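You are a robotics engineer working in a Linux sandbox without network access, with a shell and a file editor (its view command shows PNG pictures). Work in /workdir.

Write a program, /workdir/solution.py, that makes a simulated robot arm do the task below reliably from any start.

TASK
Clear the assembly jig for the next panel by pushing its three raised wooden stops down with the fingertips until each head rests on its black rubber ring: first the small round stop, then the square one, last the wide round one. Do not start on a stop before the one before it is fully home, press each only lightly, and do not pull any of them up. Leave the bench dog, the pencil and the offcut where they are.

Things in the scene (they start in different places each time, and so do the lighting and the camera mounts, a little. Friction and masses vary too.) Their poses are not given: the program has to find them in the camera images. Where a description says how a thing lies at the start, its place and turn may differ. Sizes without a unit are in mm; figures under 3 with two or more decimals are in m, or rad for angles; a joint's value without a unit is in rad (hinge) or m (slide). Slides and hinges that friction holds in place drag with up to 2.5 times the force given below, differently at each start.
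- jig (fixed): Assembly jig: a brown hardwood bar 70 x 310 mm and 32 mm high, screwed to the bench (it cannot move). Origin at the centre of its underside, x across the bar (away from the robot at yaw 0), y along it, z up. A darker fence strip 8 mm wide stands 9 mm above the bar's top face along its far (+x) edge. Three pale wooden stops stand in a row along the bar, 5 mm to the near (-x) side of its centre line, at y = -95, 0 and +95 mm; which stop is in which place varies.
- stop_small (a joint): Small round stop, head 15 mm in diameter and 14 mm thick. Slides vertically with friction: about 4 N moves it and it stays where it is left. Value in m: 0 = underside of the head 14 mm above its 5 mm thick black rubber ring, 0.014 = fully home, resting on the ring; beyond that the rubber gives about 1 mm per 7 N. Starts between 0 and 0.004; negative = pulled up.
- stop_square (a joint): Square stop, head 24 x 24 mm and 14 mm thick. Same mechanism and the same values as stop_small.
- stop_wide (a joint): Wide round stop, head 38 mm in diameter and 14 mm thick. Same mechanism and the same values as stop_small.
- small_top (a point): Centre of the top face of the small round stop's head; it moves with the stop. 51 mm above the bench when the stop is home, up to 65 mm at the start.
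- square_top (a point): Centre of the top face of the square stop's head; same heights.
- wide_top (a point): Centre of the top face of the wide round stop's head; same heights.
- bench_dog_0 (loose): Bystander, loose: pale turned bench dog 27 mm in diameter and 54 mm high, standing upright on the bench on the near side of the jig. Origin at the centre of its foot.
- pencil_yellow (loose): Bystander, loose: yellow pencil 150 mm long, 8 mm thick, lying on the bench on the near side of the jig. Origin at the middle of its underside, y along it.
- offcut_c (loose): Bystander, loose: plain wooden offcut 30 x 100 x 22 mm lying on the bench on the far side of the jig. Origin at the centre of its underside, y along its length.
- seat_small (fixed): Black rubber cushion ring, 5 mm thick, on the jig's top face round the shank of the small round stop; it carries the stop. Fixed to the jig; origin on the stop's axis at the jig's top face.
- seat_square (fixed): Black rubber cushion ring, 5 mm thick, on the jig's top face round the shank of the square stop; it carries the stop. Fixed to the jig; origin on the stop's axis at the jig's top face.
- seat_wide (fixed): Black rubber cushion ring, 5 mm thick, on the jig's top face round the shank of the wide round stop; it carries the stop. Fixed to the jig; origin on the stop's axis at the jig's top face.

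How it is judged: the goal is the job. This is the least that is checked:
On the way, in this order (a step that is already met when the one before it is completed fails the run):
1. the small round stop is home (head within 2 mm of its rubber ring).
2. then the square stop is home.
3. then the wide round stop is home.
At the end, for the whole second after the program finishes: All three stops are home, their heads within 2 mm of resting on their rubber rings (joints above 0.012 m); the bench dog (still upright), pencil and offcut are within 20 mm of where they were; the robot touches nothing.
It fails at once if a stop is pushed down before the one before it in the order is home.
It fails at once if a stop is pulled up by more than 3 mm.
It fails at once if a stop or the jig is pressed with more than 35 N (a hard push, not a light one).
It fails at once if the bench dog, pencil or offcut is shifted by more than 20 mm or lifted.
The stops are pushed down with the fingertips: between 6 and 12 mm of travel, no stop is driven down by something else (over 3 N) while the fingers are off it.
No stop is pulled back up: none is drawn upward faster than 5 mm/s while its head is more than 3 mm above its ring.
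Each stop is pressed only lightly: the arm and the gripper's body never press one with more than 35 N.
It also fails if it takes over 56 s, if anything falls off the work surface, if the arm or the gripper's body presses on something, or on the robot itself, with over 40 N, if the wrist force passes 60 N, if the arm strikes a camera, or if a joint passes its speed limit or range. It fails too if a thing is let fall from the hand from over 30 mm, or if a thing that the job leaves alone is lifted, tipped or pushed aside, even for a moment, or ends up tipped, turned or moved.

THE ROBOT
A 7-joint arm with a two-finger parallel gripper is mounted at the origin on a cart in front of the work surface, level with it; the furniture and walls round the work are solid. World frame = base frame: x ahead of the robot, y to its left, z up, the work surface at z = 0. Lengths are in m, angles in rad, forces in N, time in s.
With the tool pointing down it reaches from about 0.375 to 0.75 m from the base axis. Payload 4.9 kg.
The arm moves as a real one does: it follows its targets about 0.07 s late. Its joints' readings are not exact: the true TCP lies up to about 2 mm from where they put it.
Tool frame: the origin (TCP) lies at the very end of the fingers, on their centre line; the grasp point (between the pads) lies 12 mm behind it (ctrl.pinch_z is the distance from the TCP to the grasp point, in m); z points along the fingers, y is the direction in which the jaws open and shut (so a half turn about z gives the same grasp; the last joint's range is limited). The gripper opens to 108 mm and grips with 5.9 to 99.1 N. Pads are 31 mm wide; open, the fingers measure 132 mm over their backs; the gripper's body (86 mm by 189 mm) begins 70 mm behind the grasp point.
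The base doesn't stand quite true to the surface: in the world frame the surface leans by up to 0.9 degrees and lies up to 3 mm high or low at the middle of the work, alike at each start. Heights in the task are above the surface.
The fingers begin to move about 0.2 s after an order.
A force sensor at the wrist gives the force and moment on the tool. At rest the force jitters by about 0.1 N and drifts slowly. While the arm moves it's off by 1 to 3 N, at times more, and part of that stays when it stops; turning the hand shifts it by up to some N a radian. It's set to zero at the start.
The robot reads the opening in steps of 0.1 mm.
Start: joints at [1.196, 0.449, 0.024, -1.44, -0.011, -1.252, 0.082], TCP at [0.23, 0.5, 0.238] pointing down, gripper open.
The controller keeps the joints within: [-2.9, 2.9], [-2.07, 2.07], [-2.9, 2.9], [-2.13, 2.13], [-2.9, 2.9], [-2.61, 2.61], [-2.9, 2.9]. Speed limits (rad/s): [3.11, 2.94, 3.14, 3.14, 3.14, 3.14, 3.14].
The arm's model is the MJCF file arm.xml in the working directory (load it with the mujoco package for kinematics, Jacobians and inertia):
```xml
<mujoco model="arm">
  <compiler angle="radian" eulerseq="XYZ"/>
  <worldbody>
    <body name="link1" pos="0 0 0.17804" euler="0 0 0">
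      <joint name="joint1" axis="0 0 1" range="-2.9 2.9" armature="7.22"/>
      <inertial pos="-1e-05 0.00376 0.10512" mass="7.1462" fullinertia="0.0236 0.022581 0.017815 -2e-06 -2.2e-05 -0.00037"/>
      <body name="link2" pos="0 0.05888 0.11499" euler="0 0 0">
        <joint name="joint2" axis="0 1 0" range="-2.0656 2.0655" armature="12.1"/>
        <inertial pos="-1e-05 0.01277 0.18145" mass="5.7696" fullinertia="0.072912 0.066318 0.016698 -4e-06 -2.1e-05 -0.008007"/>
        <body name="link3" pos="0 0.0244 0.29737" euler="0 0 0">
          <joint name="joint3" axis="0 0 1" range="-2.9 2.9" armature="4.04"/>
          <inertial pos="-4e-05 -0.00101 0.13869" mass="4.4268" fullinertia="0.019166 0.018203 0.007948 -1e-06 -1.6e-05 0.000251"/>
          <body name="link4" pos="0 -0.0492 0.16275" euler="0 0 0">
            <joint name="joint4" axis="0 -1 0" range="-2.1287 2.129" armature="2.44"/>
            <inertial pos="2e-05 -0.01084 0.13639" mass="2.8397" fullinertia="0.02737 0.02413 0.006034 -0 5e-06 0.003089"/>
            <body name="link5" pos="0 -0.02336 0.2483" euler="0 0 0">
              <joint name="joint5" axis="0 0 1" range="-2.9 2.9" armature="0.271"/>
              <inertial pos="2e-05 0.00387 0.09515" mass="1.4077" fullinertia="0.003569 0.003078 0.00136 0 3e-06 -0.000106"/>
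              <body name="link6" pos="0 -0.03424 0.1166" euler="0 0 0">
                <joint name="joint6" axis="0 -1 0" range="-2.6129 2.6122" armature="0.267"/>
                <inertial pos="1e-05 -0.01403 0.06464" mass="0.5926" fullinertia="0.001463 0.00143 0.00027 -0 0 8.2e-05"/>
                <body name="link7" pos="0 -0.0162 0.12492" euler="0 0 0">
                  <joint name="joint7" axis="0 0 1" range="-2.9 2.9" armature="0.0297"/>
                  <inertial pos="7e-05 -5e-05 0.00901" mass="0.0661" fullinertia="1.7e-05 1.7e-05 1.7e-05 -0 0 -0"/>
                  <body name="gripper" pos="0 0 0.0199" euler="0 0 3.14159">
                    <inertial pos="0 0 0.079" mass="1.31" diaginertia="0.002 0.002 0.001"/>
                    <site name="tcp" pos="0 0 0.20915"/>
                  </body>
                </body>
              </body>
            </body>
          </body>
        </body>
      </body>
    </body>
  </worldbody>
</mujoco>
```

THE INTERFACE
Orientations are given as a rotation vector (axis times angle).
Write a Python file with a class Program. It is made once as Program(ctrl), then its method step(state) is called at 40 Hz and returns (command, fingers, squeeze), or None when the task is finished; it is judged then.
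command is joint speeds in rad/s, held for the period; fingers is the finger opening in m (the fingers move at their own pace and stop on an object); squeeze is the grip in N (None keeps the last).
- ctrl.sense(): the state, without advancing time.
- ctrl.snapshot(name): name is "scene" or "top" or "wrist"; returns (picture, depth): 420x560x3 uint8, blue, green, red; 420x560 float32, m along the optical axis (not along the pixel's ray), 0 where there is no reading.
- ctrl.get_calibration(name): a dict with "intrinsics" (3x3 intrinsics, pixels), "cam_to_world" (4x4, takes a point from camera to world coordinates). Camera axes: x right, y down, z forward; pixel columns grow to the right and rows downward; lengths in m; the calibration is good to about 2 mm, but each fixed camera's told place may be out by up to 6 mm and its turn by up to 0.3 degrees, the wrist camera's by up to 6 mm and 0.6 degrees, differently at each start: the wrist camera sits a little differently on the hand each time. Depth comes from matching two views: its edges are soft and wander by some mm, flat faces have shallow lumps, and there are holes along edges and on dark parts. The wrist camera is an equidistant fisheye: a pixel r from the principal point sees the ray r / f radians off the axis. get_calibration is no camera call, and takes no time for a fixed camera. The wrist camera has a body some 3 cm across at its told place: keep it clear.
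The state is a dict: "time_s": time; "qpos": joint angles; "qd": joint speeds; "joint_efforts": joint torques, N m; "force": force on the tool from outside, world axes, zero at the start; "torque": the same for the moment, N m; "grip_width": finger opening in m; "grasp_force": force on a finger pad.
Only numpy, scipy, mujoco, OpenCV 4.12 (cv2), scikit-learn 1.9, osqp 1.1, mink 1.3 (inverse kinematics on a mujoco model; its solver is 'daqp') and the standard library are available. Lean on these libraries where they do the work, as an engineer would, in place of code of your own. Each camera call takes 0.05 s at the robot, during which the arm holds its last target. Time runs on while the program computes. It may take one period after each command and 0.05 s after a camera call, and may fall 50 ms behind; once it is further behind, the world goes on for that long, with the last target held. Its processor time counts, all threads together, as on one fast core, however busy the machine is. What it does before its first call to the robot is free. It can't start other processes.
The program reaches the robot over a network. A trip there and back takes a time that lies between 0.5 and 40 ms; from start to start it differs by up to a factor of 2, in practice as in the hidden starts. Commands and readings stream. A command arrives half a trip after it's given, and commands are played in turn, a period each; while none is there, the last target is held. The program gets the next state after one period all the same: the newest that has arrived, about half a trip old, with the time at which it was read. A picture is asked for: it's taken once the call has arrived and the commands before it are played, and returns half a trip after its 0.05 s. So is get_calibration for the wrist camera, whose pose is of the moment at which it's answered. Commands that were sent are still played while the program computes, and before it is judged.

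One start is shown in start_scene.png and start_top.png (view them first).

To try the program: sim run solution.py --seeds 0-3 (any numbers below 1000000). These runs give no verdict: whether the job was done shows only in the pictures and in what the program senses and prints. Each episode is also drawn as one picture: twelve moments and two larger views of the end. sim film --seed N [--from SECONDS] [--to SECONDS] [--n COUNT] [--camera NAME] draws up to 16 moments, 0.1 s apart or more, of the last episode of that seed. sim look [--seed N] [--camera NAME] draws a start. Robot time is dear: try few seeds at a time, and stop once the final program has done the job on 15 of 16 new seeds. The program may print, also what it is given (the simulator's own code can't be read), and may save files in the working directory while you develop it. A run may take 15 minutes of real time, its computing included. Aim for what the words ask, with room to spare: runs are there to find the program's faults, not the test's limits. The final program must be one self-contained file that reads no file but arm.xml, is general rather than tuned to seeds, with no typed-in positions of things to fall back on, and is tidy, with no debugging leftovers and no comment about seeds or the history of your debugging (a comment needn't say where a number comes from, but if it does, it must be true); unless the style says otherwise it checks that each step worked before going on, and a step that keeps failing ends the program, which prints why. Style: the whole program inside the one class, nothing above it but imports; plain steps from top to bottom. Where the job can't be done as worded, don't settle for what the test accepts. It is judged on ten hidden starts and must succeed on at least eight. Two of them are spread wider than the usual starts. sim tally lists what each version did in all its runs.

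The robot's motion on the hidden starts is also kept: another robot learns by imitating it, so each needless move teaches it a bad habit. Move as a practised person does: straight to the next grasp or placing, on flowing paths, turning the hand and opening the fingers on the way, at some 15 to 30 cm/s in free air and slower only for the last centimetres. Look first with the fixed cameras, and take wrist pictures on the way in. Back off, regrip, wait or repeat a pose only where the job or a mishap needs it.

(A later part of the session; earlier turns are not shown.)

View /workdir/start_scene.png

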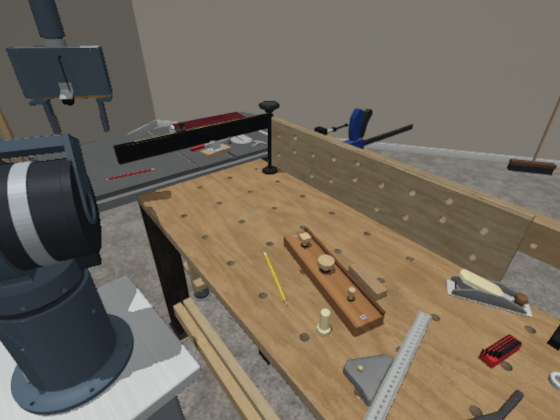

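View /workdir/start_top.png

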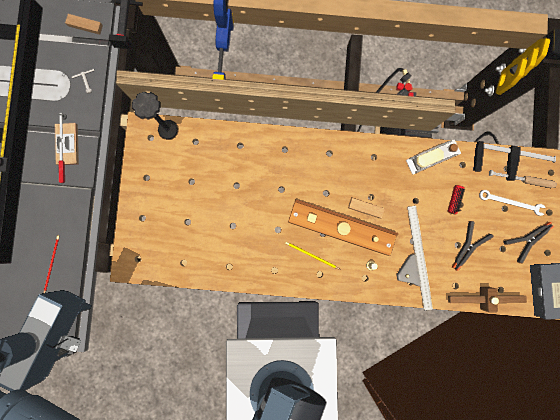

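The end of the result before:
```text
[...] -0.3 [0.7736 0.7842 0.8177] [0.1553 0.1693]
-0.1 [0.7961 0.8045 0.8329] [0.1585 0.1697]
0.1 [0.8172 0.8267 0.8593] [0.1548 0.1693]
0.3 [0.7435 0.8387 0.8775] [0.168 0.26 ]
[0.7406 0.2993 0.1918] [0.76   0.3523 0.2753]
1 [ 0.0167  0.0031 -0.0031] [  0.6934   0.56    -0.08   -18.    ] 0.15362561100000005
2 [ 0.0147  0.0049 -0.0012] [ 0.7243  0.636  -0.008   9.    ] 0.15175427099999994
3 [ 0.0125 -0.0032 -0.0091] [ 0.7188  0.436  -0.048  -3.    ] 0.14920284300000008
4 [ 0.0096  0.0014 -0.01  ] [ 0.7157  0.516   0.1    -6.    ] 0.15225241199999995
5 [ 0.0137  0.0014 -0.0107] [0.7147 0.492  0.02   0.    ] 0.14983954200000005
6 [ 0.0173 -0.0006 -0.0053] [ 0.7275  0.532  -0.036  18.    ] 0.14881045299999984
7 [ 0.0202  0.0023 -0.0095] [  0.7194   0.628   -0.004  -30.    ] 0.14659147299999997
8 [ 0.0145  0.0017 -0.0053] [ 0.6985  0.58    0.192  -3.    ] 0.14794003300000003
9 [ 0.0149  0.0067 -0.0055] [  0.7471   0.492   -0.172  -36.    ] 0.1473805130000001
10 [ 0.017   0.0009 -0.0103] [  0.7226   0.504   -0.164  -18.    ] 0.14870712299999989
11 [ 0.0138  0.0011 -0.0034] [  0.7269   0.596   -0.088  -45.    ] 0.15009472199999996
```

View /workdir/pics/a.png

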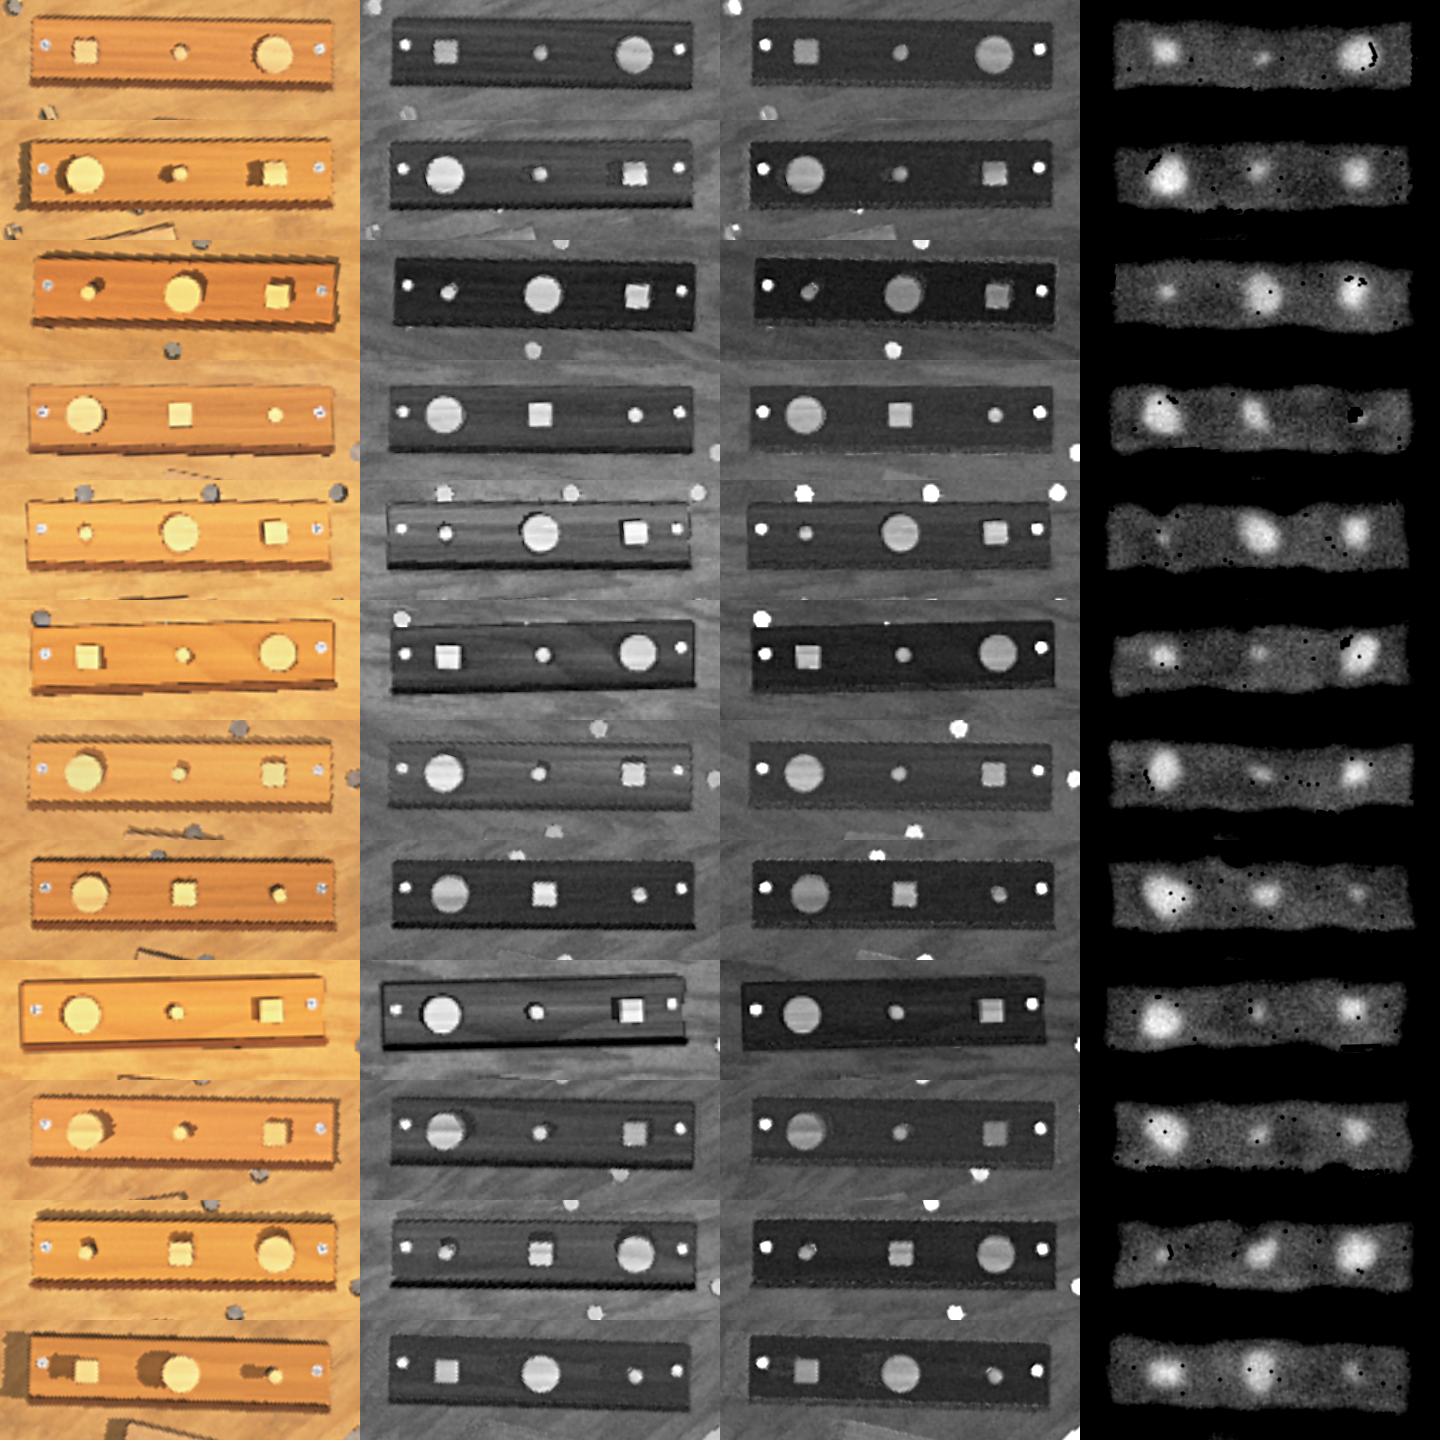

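```bash
cd /workdir; cat > explore.py <<'E'
import numpy as np, pickle, os, mujoco, mink, cv2
from scipy.interpolate import BPoly
class Program:
    def __init__(s, ctrl):
        s.c=ctrl; s.m=mujoco.MjModel.from_xml_path('arm.xml'); s.cfg=mink.Configuration(s.m)
        s.task=mink.FrameTask('tcp','site',1.,.5); s.post=mink.PostureTask(s.m,1e-3)
        s.st=ctrl.sense(); s.cfg.update(s.st['qpos']); s.post.set_target(s.st['qpos'])
        T=s.cfg.get_transform_frame_to_world('tcp','site').as_matrix(); s.p=T[:3,3].copy(); s.yaw=np.arctan2(T[1,0],T[0,0])
        s.log=[];s.pics=[];s.g=s.run()
    def step(s,st):
        s.st=st
        r=next(s.g,None)
        s.log.append((st,s.p.copy(),s.cfg.q.copy()))
        if r is None: pickle.dump((s.log,s.pics),open('/workdir/data/e0.pkl','wb'))
        return r
    def go(s,p,yaw):
        c,n=np.cos(yaw),np.sin(yaw);R=np.array([[c,n,0],[n,-c,0],[0,0,-1.]])
        s.task.set_target(mink.SE3.from_rotation_and_translation(mink.SO3.from_matrix(R),p));q=s.cfg.q.copy()
        for _ in range(2): s.cfg.integrate_inplace(mink.solve_ik(s.cfg,[s.task,s.post],.025,'daqp',1e-6),.025)
        s.p=np.array(p);s.yaw=yaw
        return (s.cfg.q-q)/.025,0.,20.
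    def mv(s,p,yaw,T):
        b=BPoly.from_derivatives([0,T],[[np.r_[s.p,s.yaw],np.zeros(4),np.zeros(4)],[np.r_[p,yaw],np.zeros(4),np.zeros(4)]])
        for t in np.arange(.025,T+.001,.025):
            x=b(t);yield s.go(x[:3],x[3])
    def wait(s,n):
        for _ in range(n): yield s.go(s.p,s.yaw)
    def pic(s):
        a=s.st;x=s.c.snapshot('wrist');b=s.c.sense();s.pics.append(x+(s.c.get_calibration('wrist'),a,b))
    def run(s):
        t=np.array([.556,-.111,.065])
        yield from s.mv(t+[-.03,0,.06],-.2,3.)
        yield from s.wait(12); s.pic()
        yield from s.mv(t+[0,0,.015],-.2,.8)
        yield from s.wait(12); s.pic()
        f0=s.st['force'][2]
        while s.st['force'][2]-f0<16 and s.p[2]>.04:
            yield s.go(s.p-[0,0,.025*.01],s.yaw)
        yield from s.wait(12); s.pic()
        yield from s.mv(t+[0,0,.015],-.2,.6)
        yield from s.wait(12); s.pic()
E
sim run explore.py --seeds 0; cat > v4.py <<'E'
import pickle,numpy as np,cv2,mujoco
np.set_printoptions(precision=2,suppress=True,linewidth=150)
log,pics=pickle.load(open('data/e0.pkl','rb'))
m=mujoco.MjModel.from_xml_path('arm.xml');D=mujoco.MjData(m)
for i,(st,p,q) in enumerate(log):
    D.qpos[:]=st['qpos'];mujoco.mj_kinematics(m,D)
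    if i%3==0 and (i>120 or i%9==0): print(round(st['time_s'],3),p*1e3,(D.site_xpos[0]-p)*1e3,st['force'],st['grip_width'])
r=[]
for im,dep,*_ in pics:
    c=cv2.applyColorMap(np.clip((dep-.15)/.2*255,0,255).astype(np.uint8),cv2.COLORMAP_TURBO);c[dep==0]=0
    r.append(np.hstack([im,c]))
cv2.imwrite('pics/a.png',np.vstack(r))
E
python v4.py
```

View /workdir/pics/a.png

```text
seed 0: ran (9.93 s)
  peaks (forces smoothed over 0.04 s; joint_speed as a share of its limit): {'wrist_N': 20.63, 'joint_speed': 0.29}
seed 0 drawn, picture: /workdir/pics/film_13_0.png
1 run
0.0 [229.56 499.56 238.32] [-0.  0.  0.] [0. 0. 0.] 0.107569
0.225 [231.07 496.46 237.75] [-1.27  2.69  0.58] [-0.24  0.52 -0.05] 0.106553
0.45 [238.71 480.72 234.83] [-4.04  8.11  1.35] [0.28 0.67 0.83] 0.080264
0.675 [255.27 446.62 228.5 ] [-7.17 14.83  2.77] [-1.52  0.99  0.69] 0.050546
0.9 [281.22 393.16 218.57] [-10.56  21.89   4.37] [-0.21 -0.79 -0.44] 0.020828
1.125 [315.25 323.08 205.57] [-13.44  27.46   5.66] [ 1.47  0.84 -0.1 ] 0.000508
1.35 [354.73 241.76 190.48] [-15.17  30.88   6.6 ] [ 1.66  0.89 -2.69] 0.000508
1.575 [396.25 156.24 174.6 ] [-15.37  31.52   7.61] [ 2.54 -1.41 -0.29] 0.000508
1.8 [436.14  74.09 159.35] [-15.08  28.63   6.58] [ 2.9  -1.98 -0.58] 0.000508
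2.025 [470.92   2.45 146.06] [-12.83  23.42   5.51] [ 6.01 -3.82 -0.84] 0.000508
2.25 [497.86 -53.04 135.76] [-9.56 15.91  4.2 ] [ 5.93 -5.29  1.22] 0.000508
2.475 [515.48 -89.33 129.02] [-6.19  8.49  2.71] [ 4.48 -5.27 -0.24] 0.000508
2.7 [ 524.02 -106.92  125.76] [-2.56  3.05  1.33] [ 5.11 -5.39 -0.79] 0.000508
2.925 [ 525.99 -110.97  125.01] [-0.16  0.4   0.4 ] [ 5.6  -6.   -0.23] 0.000508
3.075 [ 526. -111.  125.] [0.15 0.35 0.36] [ 5.14 -5.59 -0.1 ] 0.000508
3.15 [ 526. -111.  125.] [0.2  0.33 0.39] [ 5.2  -5.68 -0.33] 0.000508
3.225 [ 526. -111.  125.] [0.24 0.29 0.38] [ 5.19 -5.83 -0.05] 0.000508
3.3 [ 526.01 -111.    124.99] [0.27 0.32 0.35] [ 5.16 -5.69 -0.16] 0.000508
3.425 [ 526.48 -111.    124.28] [-0.19  0.13  0.95] [ 5.01 -5.73  0.1 ] 0.000508
3.5 [ 528.2 -111.   121.7] [-1.74  0.06  3.09] [ 4.85 -5.42  0.13] 0.000508
3.575 [ 531.4 -111.   116.9] [-3.34  0.03  5.93] [ 4.72 -6.08  0.46] 0.000508
3.65 [ 535.85 -111.    110.23] [-4.5  -0.    8.19] [ 4.14 -5.92  0.04] 0.000508
3.725 [ 541.  -111.   102.5] [-5.23  0.1   9.08] [ 3.83 -5.89  0.5 ] 0.000508
3.8 [ 546.15 -111.     94.77] [-5.39  0.13  8.49] [ 5.5  -6.22  0.71] 0.000508
3.875 [ 550.6 -111.    88.1] [-4.88  0.21  6.62] [ 5.94 -5.26  0.18] 0.000508
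3.95 [ 553.8 -111.    83.3] [-3.67  0.33  4.09] [ 5.27 -5.22 -0.98] 0.000508
4.025 [ 555.52 -111.     80.72] [-2.15  0.25  1.48] [ 4.95 -5.05 -0.49] 0.000508
4.1 [ 555.99 -111.     80.01] [-0.78  0.08 -0.42] [ 5.44 -5.98 -0.61] 0.000508
4.175 [ 556. -111.   80.] [-0.11  0.03 -0.76] [ 5.17 -5.94  0.32] 0.000508
4.25 [ 556. -111.   80.] [ 0.03 -0.07 -0.49] [ 5.09 -5.86  0.05] 0.000508
4.325 [ 556. -111.   80.] [ 0.16 -0.13 -0.1 ] [ 4.9  -5.7  -0.17] 0.000508
4.4 [ 556. -111.   80.] [ 0.23 -0.14  0.12] [ 4.78 -5.63 -0.01] 0.000508
4.525 [ 556.  -111.    79.5] [ 0.25 -0.15  0.67] [ 4.98 -5.51 -0.17] 0.000508
4.6 [ 556.   -111.     78.75] [ 0.59 -0.25  1.43] [ 5.16 -5.53 -0.2 ] 0.000508
4.675 [ 556. -111.   78.] [ 1.11 -0.4   2.1 ] [ 5.02 -5.95 -0.14] 0.000508
4.75 [ 556.   -111.     77.25] [ 1.05 -0.48  2.22] [ 4.82 -6.21  0.42] 0.000508
4.825 [ 556.  -111.    76.5] [ 0.78 -0.22  1.81] [ 4.95 -5.73 -0.44] 0.000508
4.9 [ 556.   -111.     75.75] [ 0.57 -0.1   1.47] [ 5.2  -5.84 -0.02] 0.000508
4.975 [ 556. -111.   75.] [0.51 0.01 1.28] [ 5.01 -5.96 -0.25] 0.000508
5.05 [ 556.   -111.     74.25] [ 0.34 -0.04  1.12] [ 4.86 -5.87 -0.13] 0.000508
5.125 [ 556.  -111.    73.5] [ 0.32 -0.08  1.06] [ 4.31 -5.84 -0.27] 0.000508
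5.2 [ 556.   -111.     72.75] [ 0.25 -0.1   0.97] [ 4.85 -6.19 -0.3 ] 0.000508
5.275 [ 556. -111.   72.] [ 0.25 -0.09  1.  ] [ 4.92 -6.14 -0.04] 0.000508
5.35 [ 556.   -111.     71.25] [ 0.27 -0.07  0.95] [ 5.09 -5.6   0.35] 0.000508
5.425 [ 556.  -111.    70.5] [ 0.29 -0.06  0.96] [ 4.85 -5.72 -0.14] 0.000508
5.5 [ 556.   -111.     69.75] [ 0.28 -0.12  0.93] [ 4.67 -6.02 -0.07] 0.000508
5.575 [ 556. -111.   69.] [ 0.19 -0.12  0.92] [ 4.9  -5.76  0.05] 0.000508
5.65 [ 556.   -111.     68.25] [ 0.24 -0.07  0.93] [ 4.71 -5.69  0.25] 0.000508
5.725 [ 556.  -111.    67.5] [ 0.23 -0.09  0.94] [ 5.27 -6.11  0.23] 0.000508
5.8 [ 556.   -111.     66.75] [ 0.24 -0.11  0.98] [ 5.18 -5.79  0.02] 0.000508
5.875 [ 556. -111.   66.] [ 0.28 -0.07  0.96] [ 5.15 -5.99  0.24] 0.000508
5.95 [ 556.   -111.     65.25] [ 0.24 -0.12  0.95] [ 5.47 -5.83  0.16] 0.000508
6.025 [ 556.  -111.    64.5] [ 0.24 -0.07  0.94] [ 5.   -5.48  1.46] 0.000508
6.1 [ 556.   -111.     63.75] [ 0.34 -0.13  1.35] [ 3.8  -4.33  8.24] 0.000508
6.175 [ 556. -111.   63.] [ 0.35 -0.11  1.61] [ 3.33 -4.69  8.35] 0.000508
6.25 [ 556.   -111.     62.25] [ 0.34 -0.14  1.66] [ 3.29 -4.84  8.1 ] 0.000508
6.325 [ 556.  -111.    61.5] [ 0.37 -0.12  1.66] [ 3.32 -4.98  8.39] 0.000508
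6.4 [ 556.   -111.     60.75] [ 0.41 -0.08  1.68] [ 3.55 -4.72  7.79] 0.000508
6.475 [ 556. -111.   60.] [ 0.36 -0.12  1.63] [ 3.39 -4.48  8.22] 0.000508
6.55 [ 556.   -111.     59.25] [ 0.39 -0.16  1.66] [ 3.3  -4.99  8.  ] 0.000508
6.625 [ 556.  -111.    58.5] [ 0.44 -0.08  1.65] [ 3.39 -4.62  8.17] 0.000508
6.7 [ 556.   -111.     57.75] [ 0.44 -0.07  1.64] [ 4.09 -4.58  8.32] 0.000508
6.775 [ 556. -111.   57.] [ 0.45 -0.07  1.65] [ 3.57 -4.73  8.01] 0.000508
6.85 [ 556.   -111.     56.25] [ 0.43 -0.1   1.64] [ 4.03 -4.64  8.33] 0.000508
6.925 [ 556.  -111.    55.5] [ 0.43 -0.12  1.65] [ 3.35 -4.28  8.29] 0.000508
7.0 [ 556.   -111.     54.75] [ 0.46 -0.09  1.64] [ 3.65 -4.32  8.2 ] 0.000508
7.075 [ 556. -111.   54.] [ 0.42 -0.12  1.65] [ 3.68 -4.53  8.22] 0.000508
7.15 [ 556.   -111.     53.25] [ 0.43 -0.05  1.61] [ 3.81 -4.23  8.39] 0.000508
7.225 [ 556.  -111.    52.5] [ 0.46 -0.05  1.67] [ 3.81 -4.31  8.05] 0.000508
7.3 [ 556.   -111.     51.75] [ 0.49 -0.08  1.66] [ 3.69 -4.27  9.97] 0.000508
7.375 [ 556.   -111.     51.75] [ 0.54 -0.13  1.45] [ 2.9  -2.77 20.13] 0.000508
7.45 [ 556.   -111.     51.75] [ 0.53 -0.11  1.43] [ 2.57 -3.   20.35] 0.000508
7.525 [ 556.   -111.     51.75] [ 0.51 -0.11  1.44] [ 2.46 -2.98 20.19] 0.000508
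7.6 [ 556.   -111.     51.75] [ 0.55 -0.12  1.44] [ 2.42 -3.01 20.3 ] 0.000508
7.725 [ 556.  -111.    52.2] [ 0.53 -0.12  1.  ] [ 2.35 -3.04 20.3 ] 0.000508
7.8 [ 556.   -111.     54.67] [ 0.58 -0.11 -1.43] [ 2.94 -3.   19.06] 0.000508
7.875 [ 556.   -111.     59.52] [ 0.2   0.1  -5.73] [ 5.34 -5.44 -0.61] 0.000508
7.95 [ 556.   -111.     65.87] [-0.96  0.64 -9.03] [ 4.45 -5.25 -0.77] 0.000508
8.025 [ 556.   -111.     72.23] [-0.85  0.22 -8.9 ] [ 4.85 -5.63 -1.31] 0.000508
8.1 [ 556.   -111.     77.08] [-0.08 -0.19 -6.07] [ 5.13 -5.66  0.87] 0.000508
8.175 [ 556.   -111.     79.55] [ 0.56 -0.26 -2.37] [ 4.44 -5.22  0.8 ] 0.000508
8.25 [ 556. -111.   80.] [ 0.82 -0.16  0.44] [ 5.12 -6.17  0.78] 0.000508
8.325 [ 556. -111.   80.] [0.65 0.   0.85] [ 4.71 -6.06 -0.16] 0.000508
8.4 [ 556. -111.   80.] [0.59 0.01 0.84] [ 4.9  -5.96  0.2 ] 0.000508
8.475 [ 556. -111.   80.] [0.51 0.01 0.6 ] [ 4.79 -5.9   0.24] 0.000508
8.55 [ 556. -111.   80.] [ 0.39 -0.05  0.39] [ 4.89 -5.85 -0.1 ] 0.000508
```

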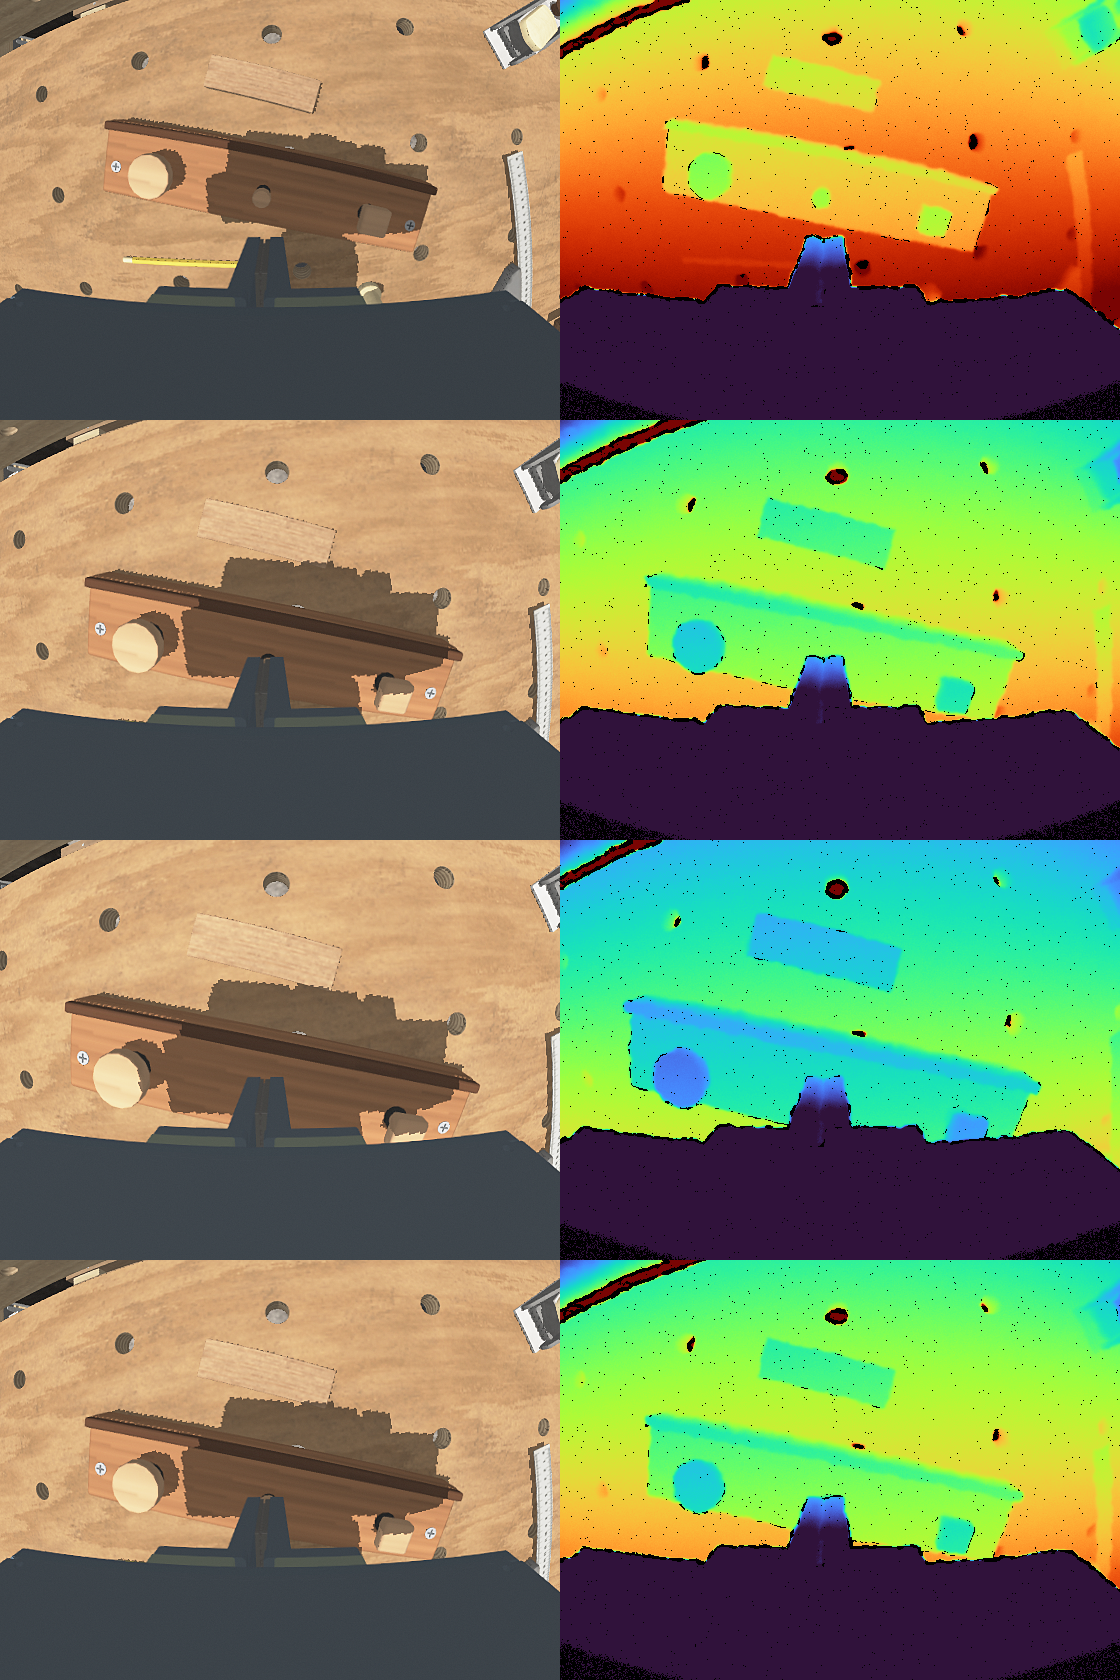

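```bash
cd /workdir; cat > v5.py <<'E'
import pickle,numpy as np,cv2,mujoco
np.set_printoptions(precision=2,suppress=True,linewidth=150)
log,pics=pickle.load(open('data/e0.pkl','rb'))
m=mujoco.MjModel.from_xml_path('arm.xml');D=mujoco.MjData(m)
def fk(q):
    D.qpos[:]=q;mujoco.mj_kinematics(m,D);T=np.eye(4);T[:3,:3]=D.site_xmat[0].reshape(3,3);T[:3,3]=D.site_xpos[0];return T
for i,(st,p,q) in enumerate(log):
    t=st['time_s']
    if 5.97<t<6.2 or 7.2<t<7.5 or 7.7<t<7.95: print(round(t,3),round(p[2]*1e3,2),fk(st['qpos'])[2,3].round(5)*1e3,st['force'],st['torque'])
out=[]
for im,dep,c,a,b in pics:
    print(a['time_s'],b['time_s'])
    K=c['intrinsics'];v,u=np.mgrid[:420,:560];x=(u-K[0,2])/K[0,0];y=(v-K[1,2])/K[1,1];r=np.hypot(x,y);s=np.tan(r)/r
    C=np.stack([x*s*dep,y*s*dep,dep],-1);X=np.linalg.inv(fk(b['qpos']))@c['cam_to_world'];P=(C@X[:3,:3].T+X[:3,3])*1e3
    W=(C@c['cam_to_world'][:3,:3].T+c['cam_to_world'][:3,3])*1e3
    if len(out)==0:
        for row in range(233,275,2): print(row,P[row,254],P[row,272])
        for col in range(238,292,2): print(col,P[244,col])
        ok=(dep>0)&(W[...,2]>52)&(W[...,2]<80)
        n,l,stt,cen=cv2.connectedComponentsWithStats(ok.astype('u1'))
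        for i in range(1,n):
            if stt[i,4]>100: print(stt[i],W[l==i].mean(0),np.median(W[l==i][:,2]))
        print('bench',np.median(W[60:100,100:180,2]),np.median(W[200:240,30:80,2]),np.median(W[60:100,340:450,2]))
    cc=cv2.applyColorMap(np.clip((dep-.15)/.12*255,0,255).astype(np.uint8),cv2.COLORMAP_TURBO);cc[dep==0]=0
    out.append(cv2.resize(np.hstack([np.clip(im[180:300,210:320]*1.8,0,255).astype('u1'),cc[180:300,210:320]]),None,fx=6,fy=6,interpolation=0))
cv2.imwrite('pics/a.png',np.vstack(out[:2]))
E
python v5.py
```

View /workdir/pics/a.png

View /workdir/pics/film_13_0.png

```text
5.975 65.0 65.92 [ 5.18 -5.95  0.23] [-0.22 -0.18 -0.07]
6.0 64.75 65.68 [ 5.47 -5.56  0.3 ] [-0.22 -0.16 -0.07]
6.025 64.5 65.44 [ 5.   -5.48  1.46] [-0.22 -0.17 -0.07]
6.05 64.25 65.31 [ 4.33 -5.29  8.14] [-0.08  0.   -0.07]
6.075 64.0 65.19 [ 3.9  -4.56  7.87] [ 0.04  0.07 -0.07]
6.1 63.75 65.10000000000001 [ 3.8  -4.33  8.24] [ 0.04  0.14 -0.07]
6.125 63.5 64.97 [ 3.5  -4.51  8.02] [ 0.04  0.19 -0.08]
6.15 63.25 64.8 [ 3.5  -4.6   8.08] [ 0.05  0.19 -0.07]
6.175 63.0 64.61 [ 3.33 -4.69  8.35] [ 0.06  0.19 -0.07]
7.225 52.5 54.17 [ 3.81 -4.31  8.05] [ 0.07  0.11 -0.08]
7.25 52.25 53.879999999999995 [ 3.69 -4.3   7.73] [ 0.08  0.09 -0.07]
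7.275 52.0 53.650000000000006 [ 3.85 -4.5   7.8 ] [ 0.08  0.1  -0.08]
7.3 51.75 53.41 [ 3.69 -4.27  9.97] [ 0.09  0.13 -0.07]
7.325 51.75 53.269999999999996 [ 3.16 -3.69 17.21] [ 0.24  0.36 -0.07]
7.35 51.75 53.19 [ 2.91 -3.04 20.22] [ 0.42  0.41 -0.07]
7.375 51.75 53.199999999999996 [ 2.9  -2.77 20.13] [ 0.51  0.44 -0.07]
7.4 51.75 53.21 [ 2.54 -2.95 20.37] [ 0.48  0.44 -0.08]
7.425 51.75 53.199999999999996 [ 2.43 -2.93 20.09] [ 0.46  0.47 -0.09]
7.45 51.75 53.18 [ 2.57 -3.   20.35] [ 0.47  0.46 -0.07]
7.475 51.75 53.18 [ 2.52 -2.92 20.16] [ 0.47  0.47 -0.07]
7.725 52.2 53.199999999999996 [ 2.35 -3.04 20.3 ] [ 0.48  0.47 -0.07]
7.75 52.75 53.199999999999996 [ 2.39 -2.93 20.16] [ 0.46  0.47 -0.07]
7.775 53.57 53.21 [ 2.46 -2.92 20.27] [ 0.47  0.47 -0.08]
7.8 54.67 53.24 [ 2.94 -3.   19.06] [ 0.44  0.4  -0.07]
7.825 56.05 53.3 [ 4.29 -3.88 12.93] [ 0.21  0.02 -0.07]
7.85 57.68 53.449999999999996 [ 5.89 -5.39  3.67] [-0.14 -0.33 -0.07]
7.875 59.52 53.79 [ 5.34 -5.44 -0.61] [-0.24 -0.19 -0.07]
7.9 61.54 54.370000000000005 [ 5.   -5.13 -0.48] [-0.23 -0.17 -0.06]
7.925 63.68 55.35 [ 4.63 -4.58 -0.22] [-0.21 -0.15 -0.08]
3.3 3.35
233 [-25.13 -16.41 114.99] [-26.15   1.3  118.26]
235 [  76.17   10.57 -189.41] [-24.71   1.6  107.82]
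237 [ 8.53 -6.79  5.79] [ 0.19  3.93 30.03]
239 [ 13.    -5.36 -10.68] [12.53  5.11 -9.21]
241 [ 12.82  -5.13 -13.63] [ 12.05   5.17 -11.34]
243 [ 12.99  -4.82 -17.43] [ 12.77   5.32 -16.68]
245 [ 12.66  -4.64 -19.76] [ 12.67   5.4  -19.65]
247 [ 12.7   -4.38 -23.  ] [ 12.62   5.48 -22.66]
249 [ 12.86  -4.1  -26.45] [ 12.18   5.53 -24.56]
251 [ 12.73  -3.9  -29.05] [ 12.02   5.6  -27.11]
253 [ 12.65  -3.69 -31.69] [ 12.5    5.71 -31.17]
255 [ 13.26  -3.33 -35.94] [ 12.23   5.77 -33.29]
257 [ 12.6   -3.27 -37.01] [ 12.12   5.83 -35.72]
259 [ 12.94  -2.99 -40.43] [ 11.59   5.87 -37.1 ]
261 [ 12.95  -2.79 -42.98] [ 12.15   5.98 -40.95]
263 [ 12.67  -2.65 -44.76] [ 12.6    6.07 -44.45]
265 [ 12.18  -2.56 -46.07] [ 12.58   6.14 -46.82]
267 [ 12.5   -2.32 -49.11] [ 12.5    6.19 -48.95]
269 [ 12.54  -2.13 -51.48] [ 12.54   6.26 -51.32]
271 [ 11.82  -2.1  -52.14] [ 12.21   6.3  -52.82]
273 [ 11.52  -1.99 -53.68] [ 12.48   6.37 -55.55]
238 [-37.74 -33.17 117.32]
240 [-37.61 -31.09 117.05]
242 [-31.39 -26.89 100.35]
244 [  1.05 -14.25  12.98]
246 [ 11.99  -9.49 -16.45]
248 [ 12.75  -8.13 -18.47]
250 [ 12.45  -7.08 -17.65]
252 [ 12.97  -5.82 -19.01]
254 [ 12.87  -4.72 -18.72]
256 [ 12.52  -3.67 -17.78]
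258 [ 12.5   -2.55 -17.69]
260 [ 11.59  -1.59 -15.22]
262 [ 10.07  -0.71 -11.09]
264 [ 11.85   0.74 -15.89]
266 [ 11.94   1.89 -16.12]
268 [ 12.43   3.08 -17.41]
270 [ 12.7    4.24 -18.14]
272 [ 12.4    5.33 -17.3 ]
274 [ 12.52   6.47 -17.62]
276 [ 12.04   7.57 -16.33]
278 [ 11.74   8.69 -15.52]
280 [ 12.37   9.84 -17.21]
282 [  9.8   10.98 -10.27]
284 [  76.17   10.57 -189.41]
286 [-35.63  15.22 112.35]
288 [-37.84  17.33 118.31]
290 [-37.82  19.34 118.26]
[  0   0  24  17 244] [808.07 113.1   63.28] 62.76840581016435
[521  14  27  37 638] [ 664.3  -404.83   57.49] 57.750526507504034
[ 128  152   44   48 1660] [586.64 -25.42  69.2 ] 70.59006417339987
[252 188  18  21 310] [ 549.34 -109.87   66.24] 68.46019432673492
[357 205  35  32 841] [ 513.26 -195.49   67.29] 69.28066570435173
bench 9.517433107083084 8.289070747141746 8.161890295537045
4.45 4.5
7.625 7.675
8.575 8.6333
```

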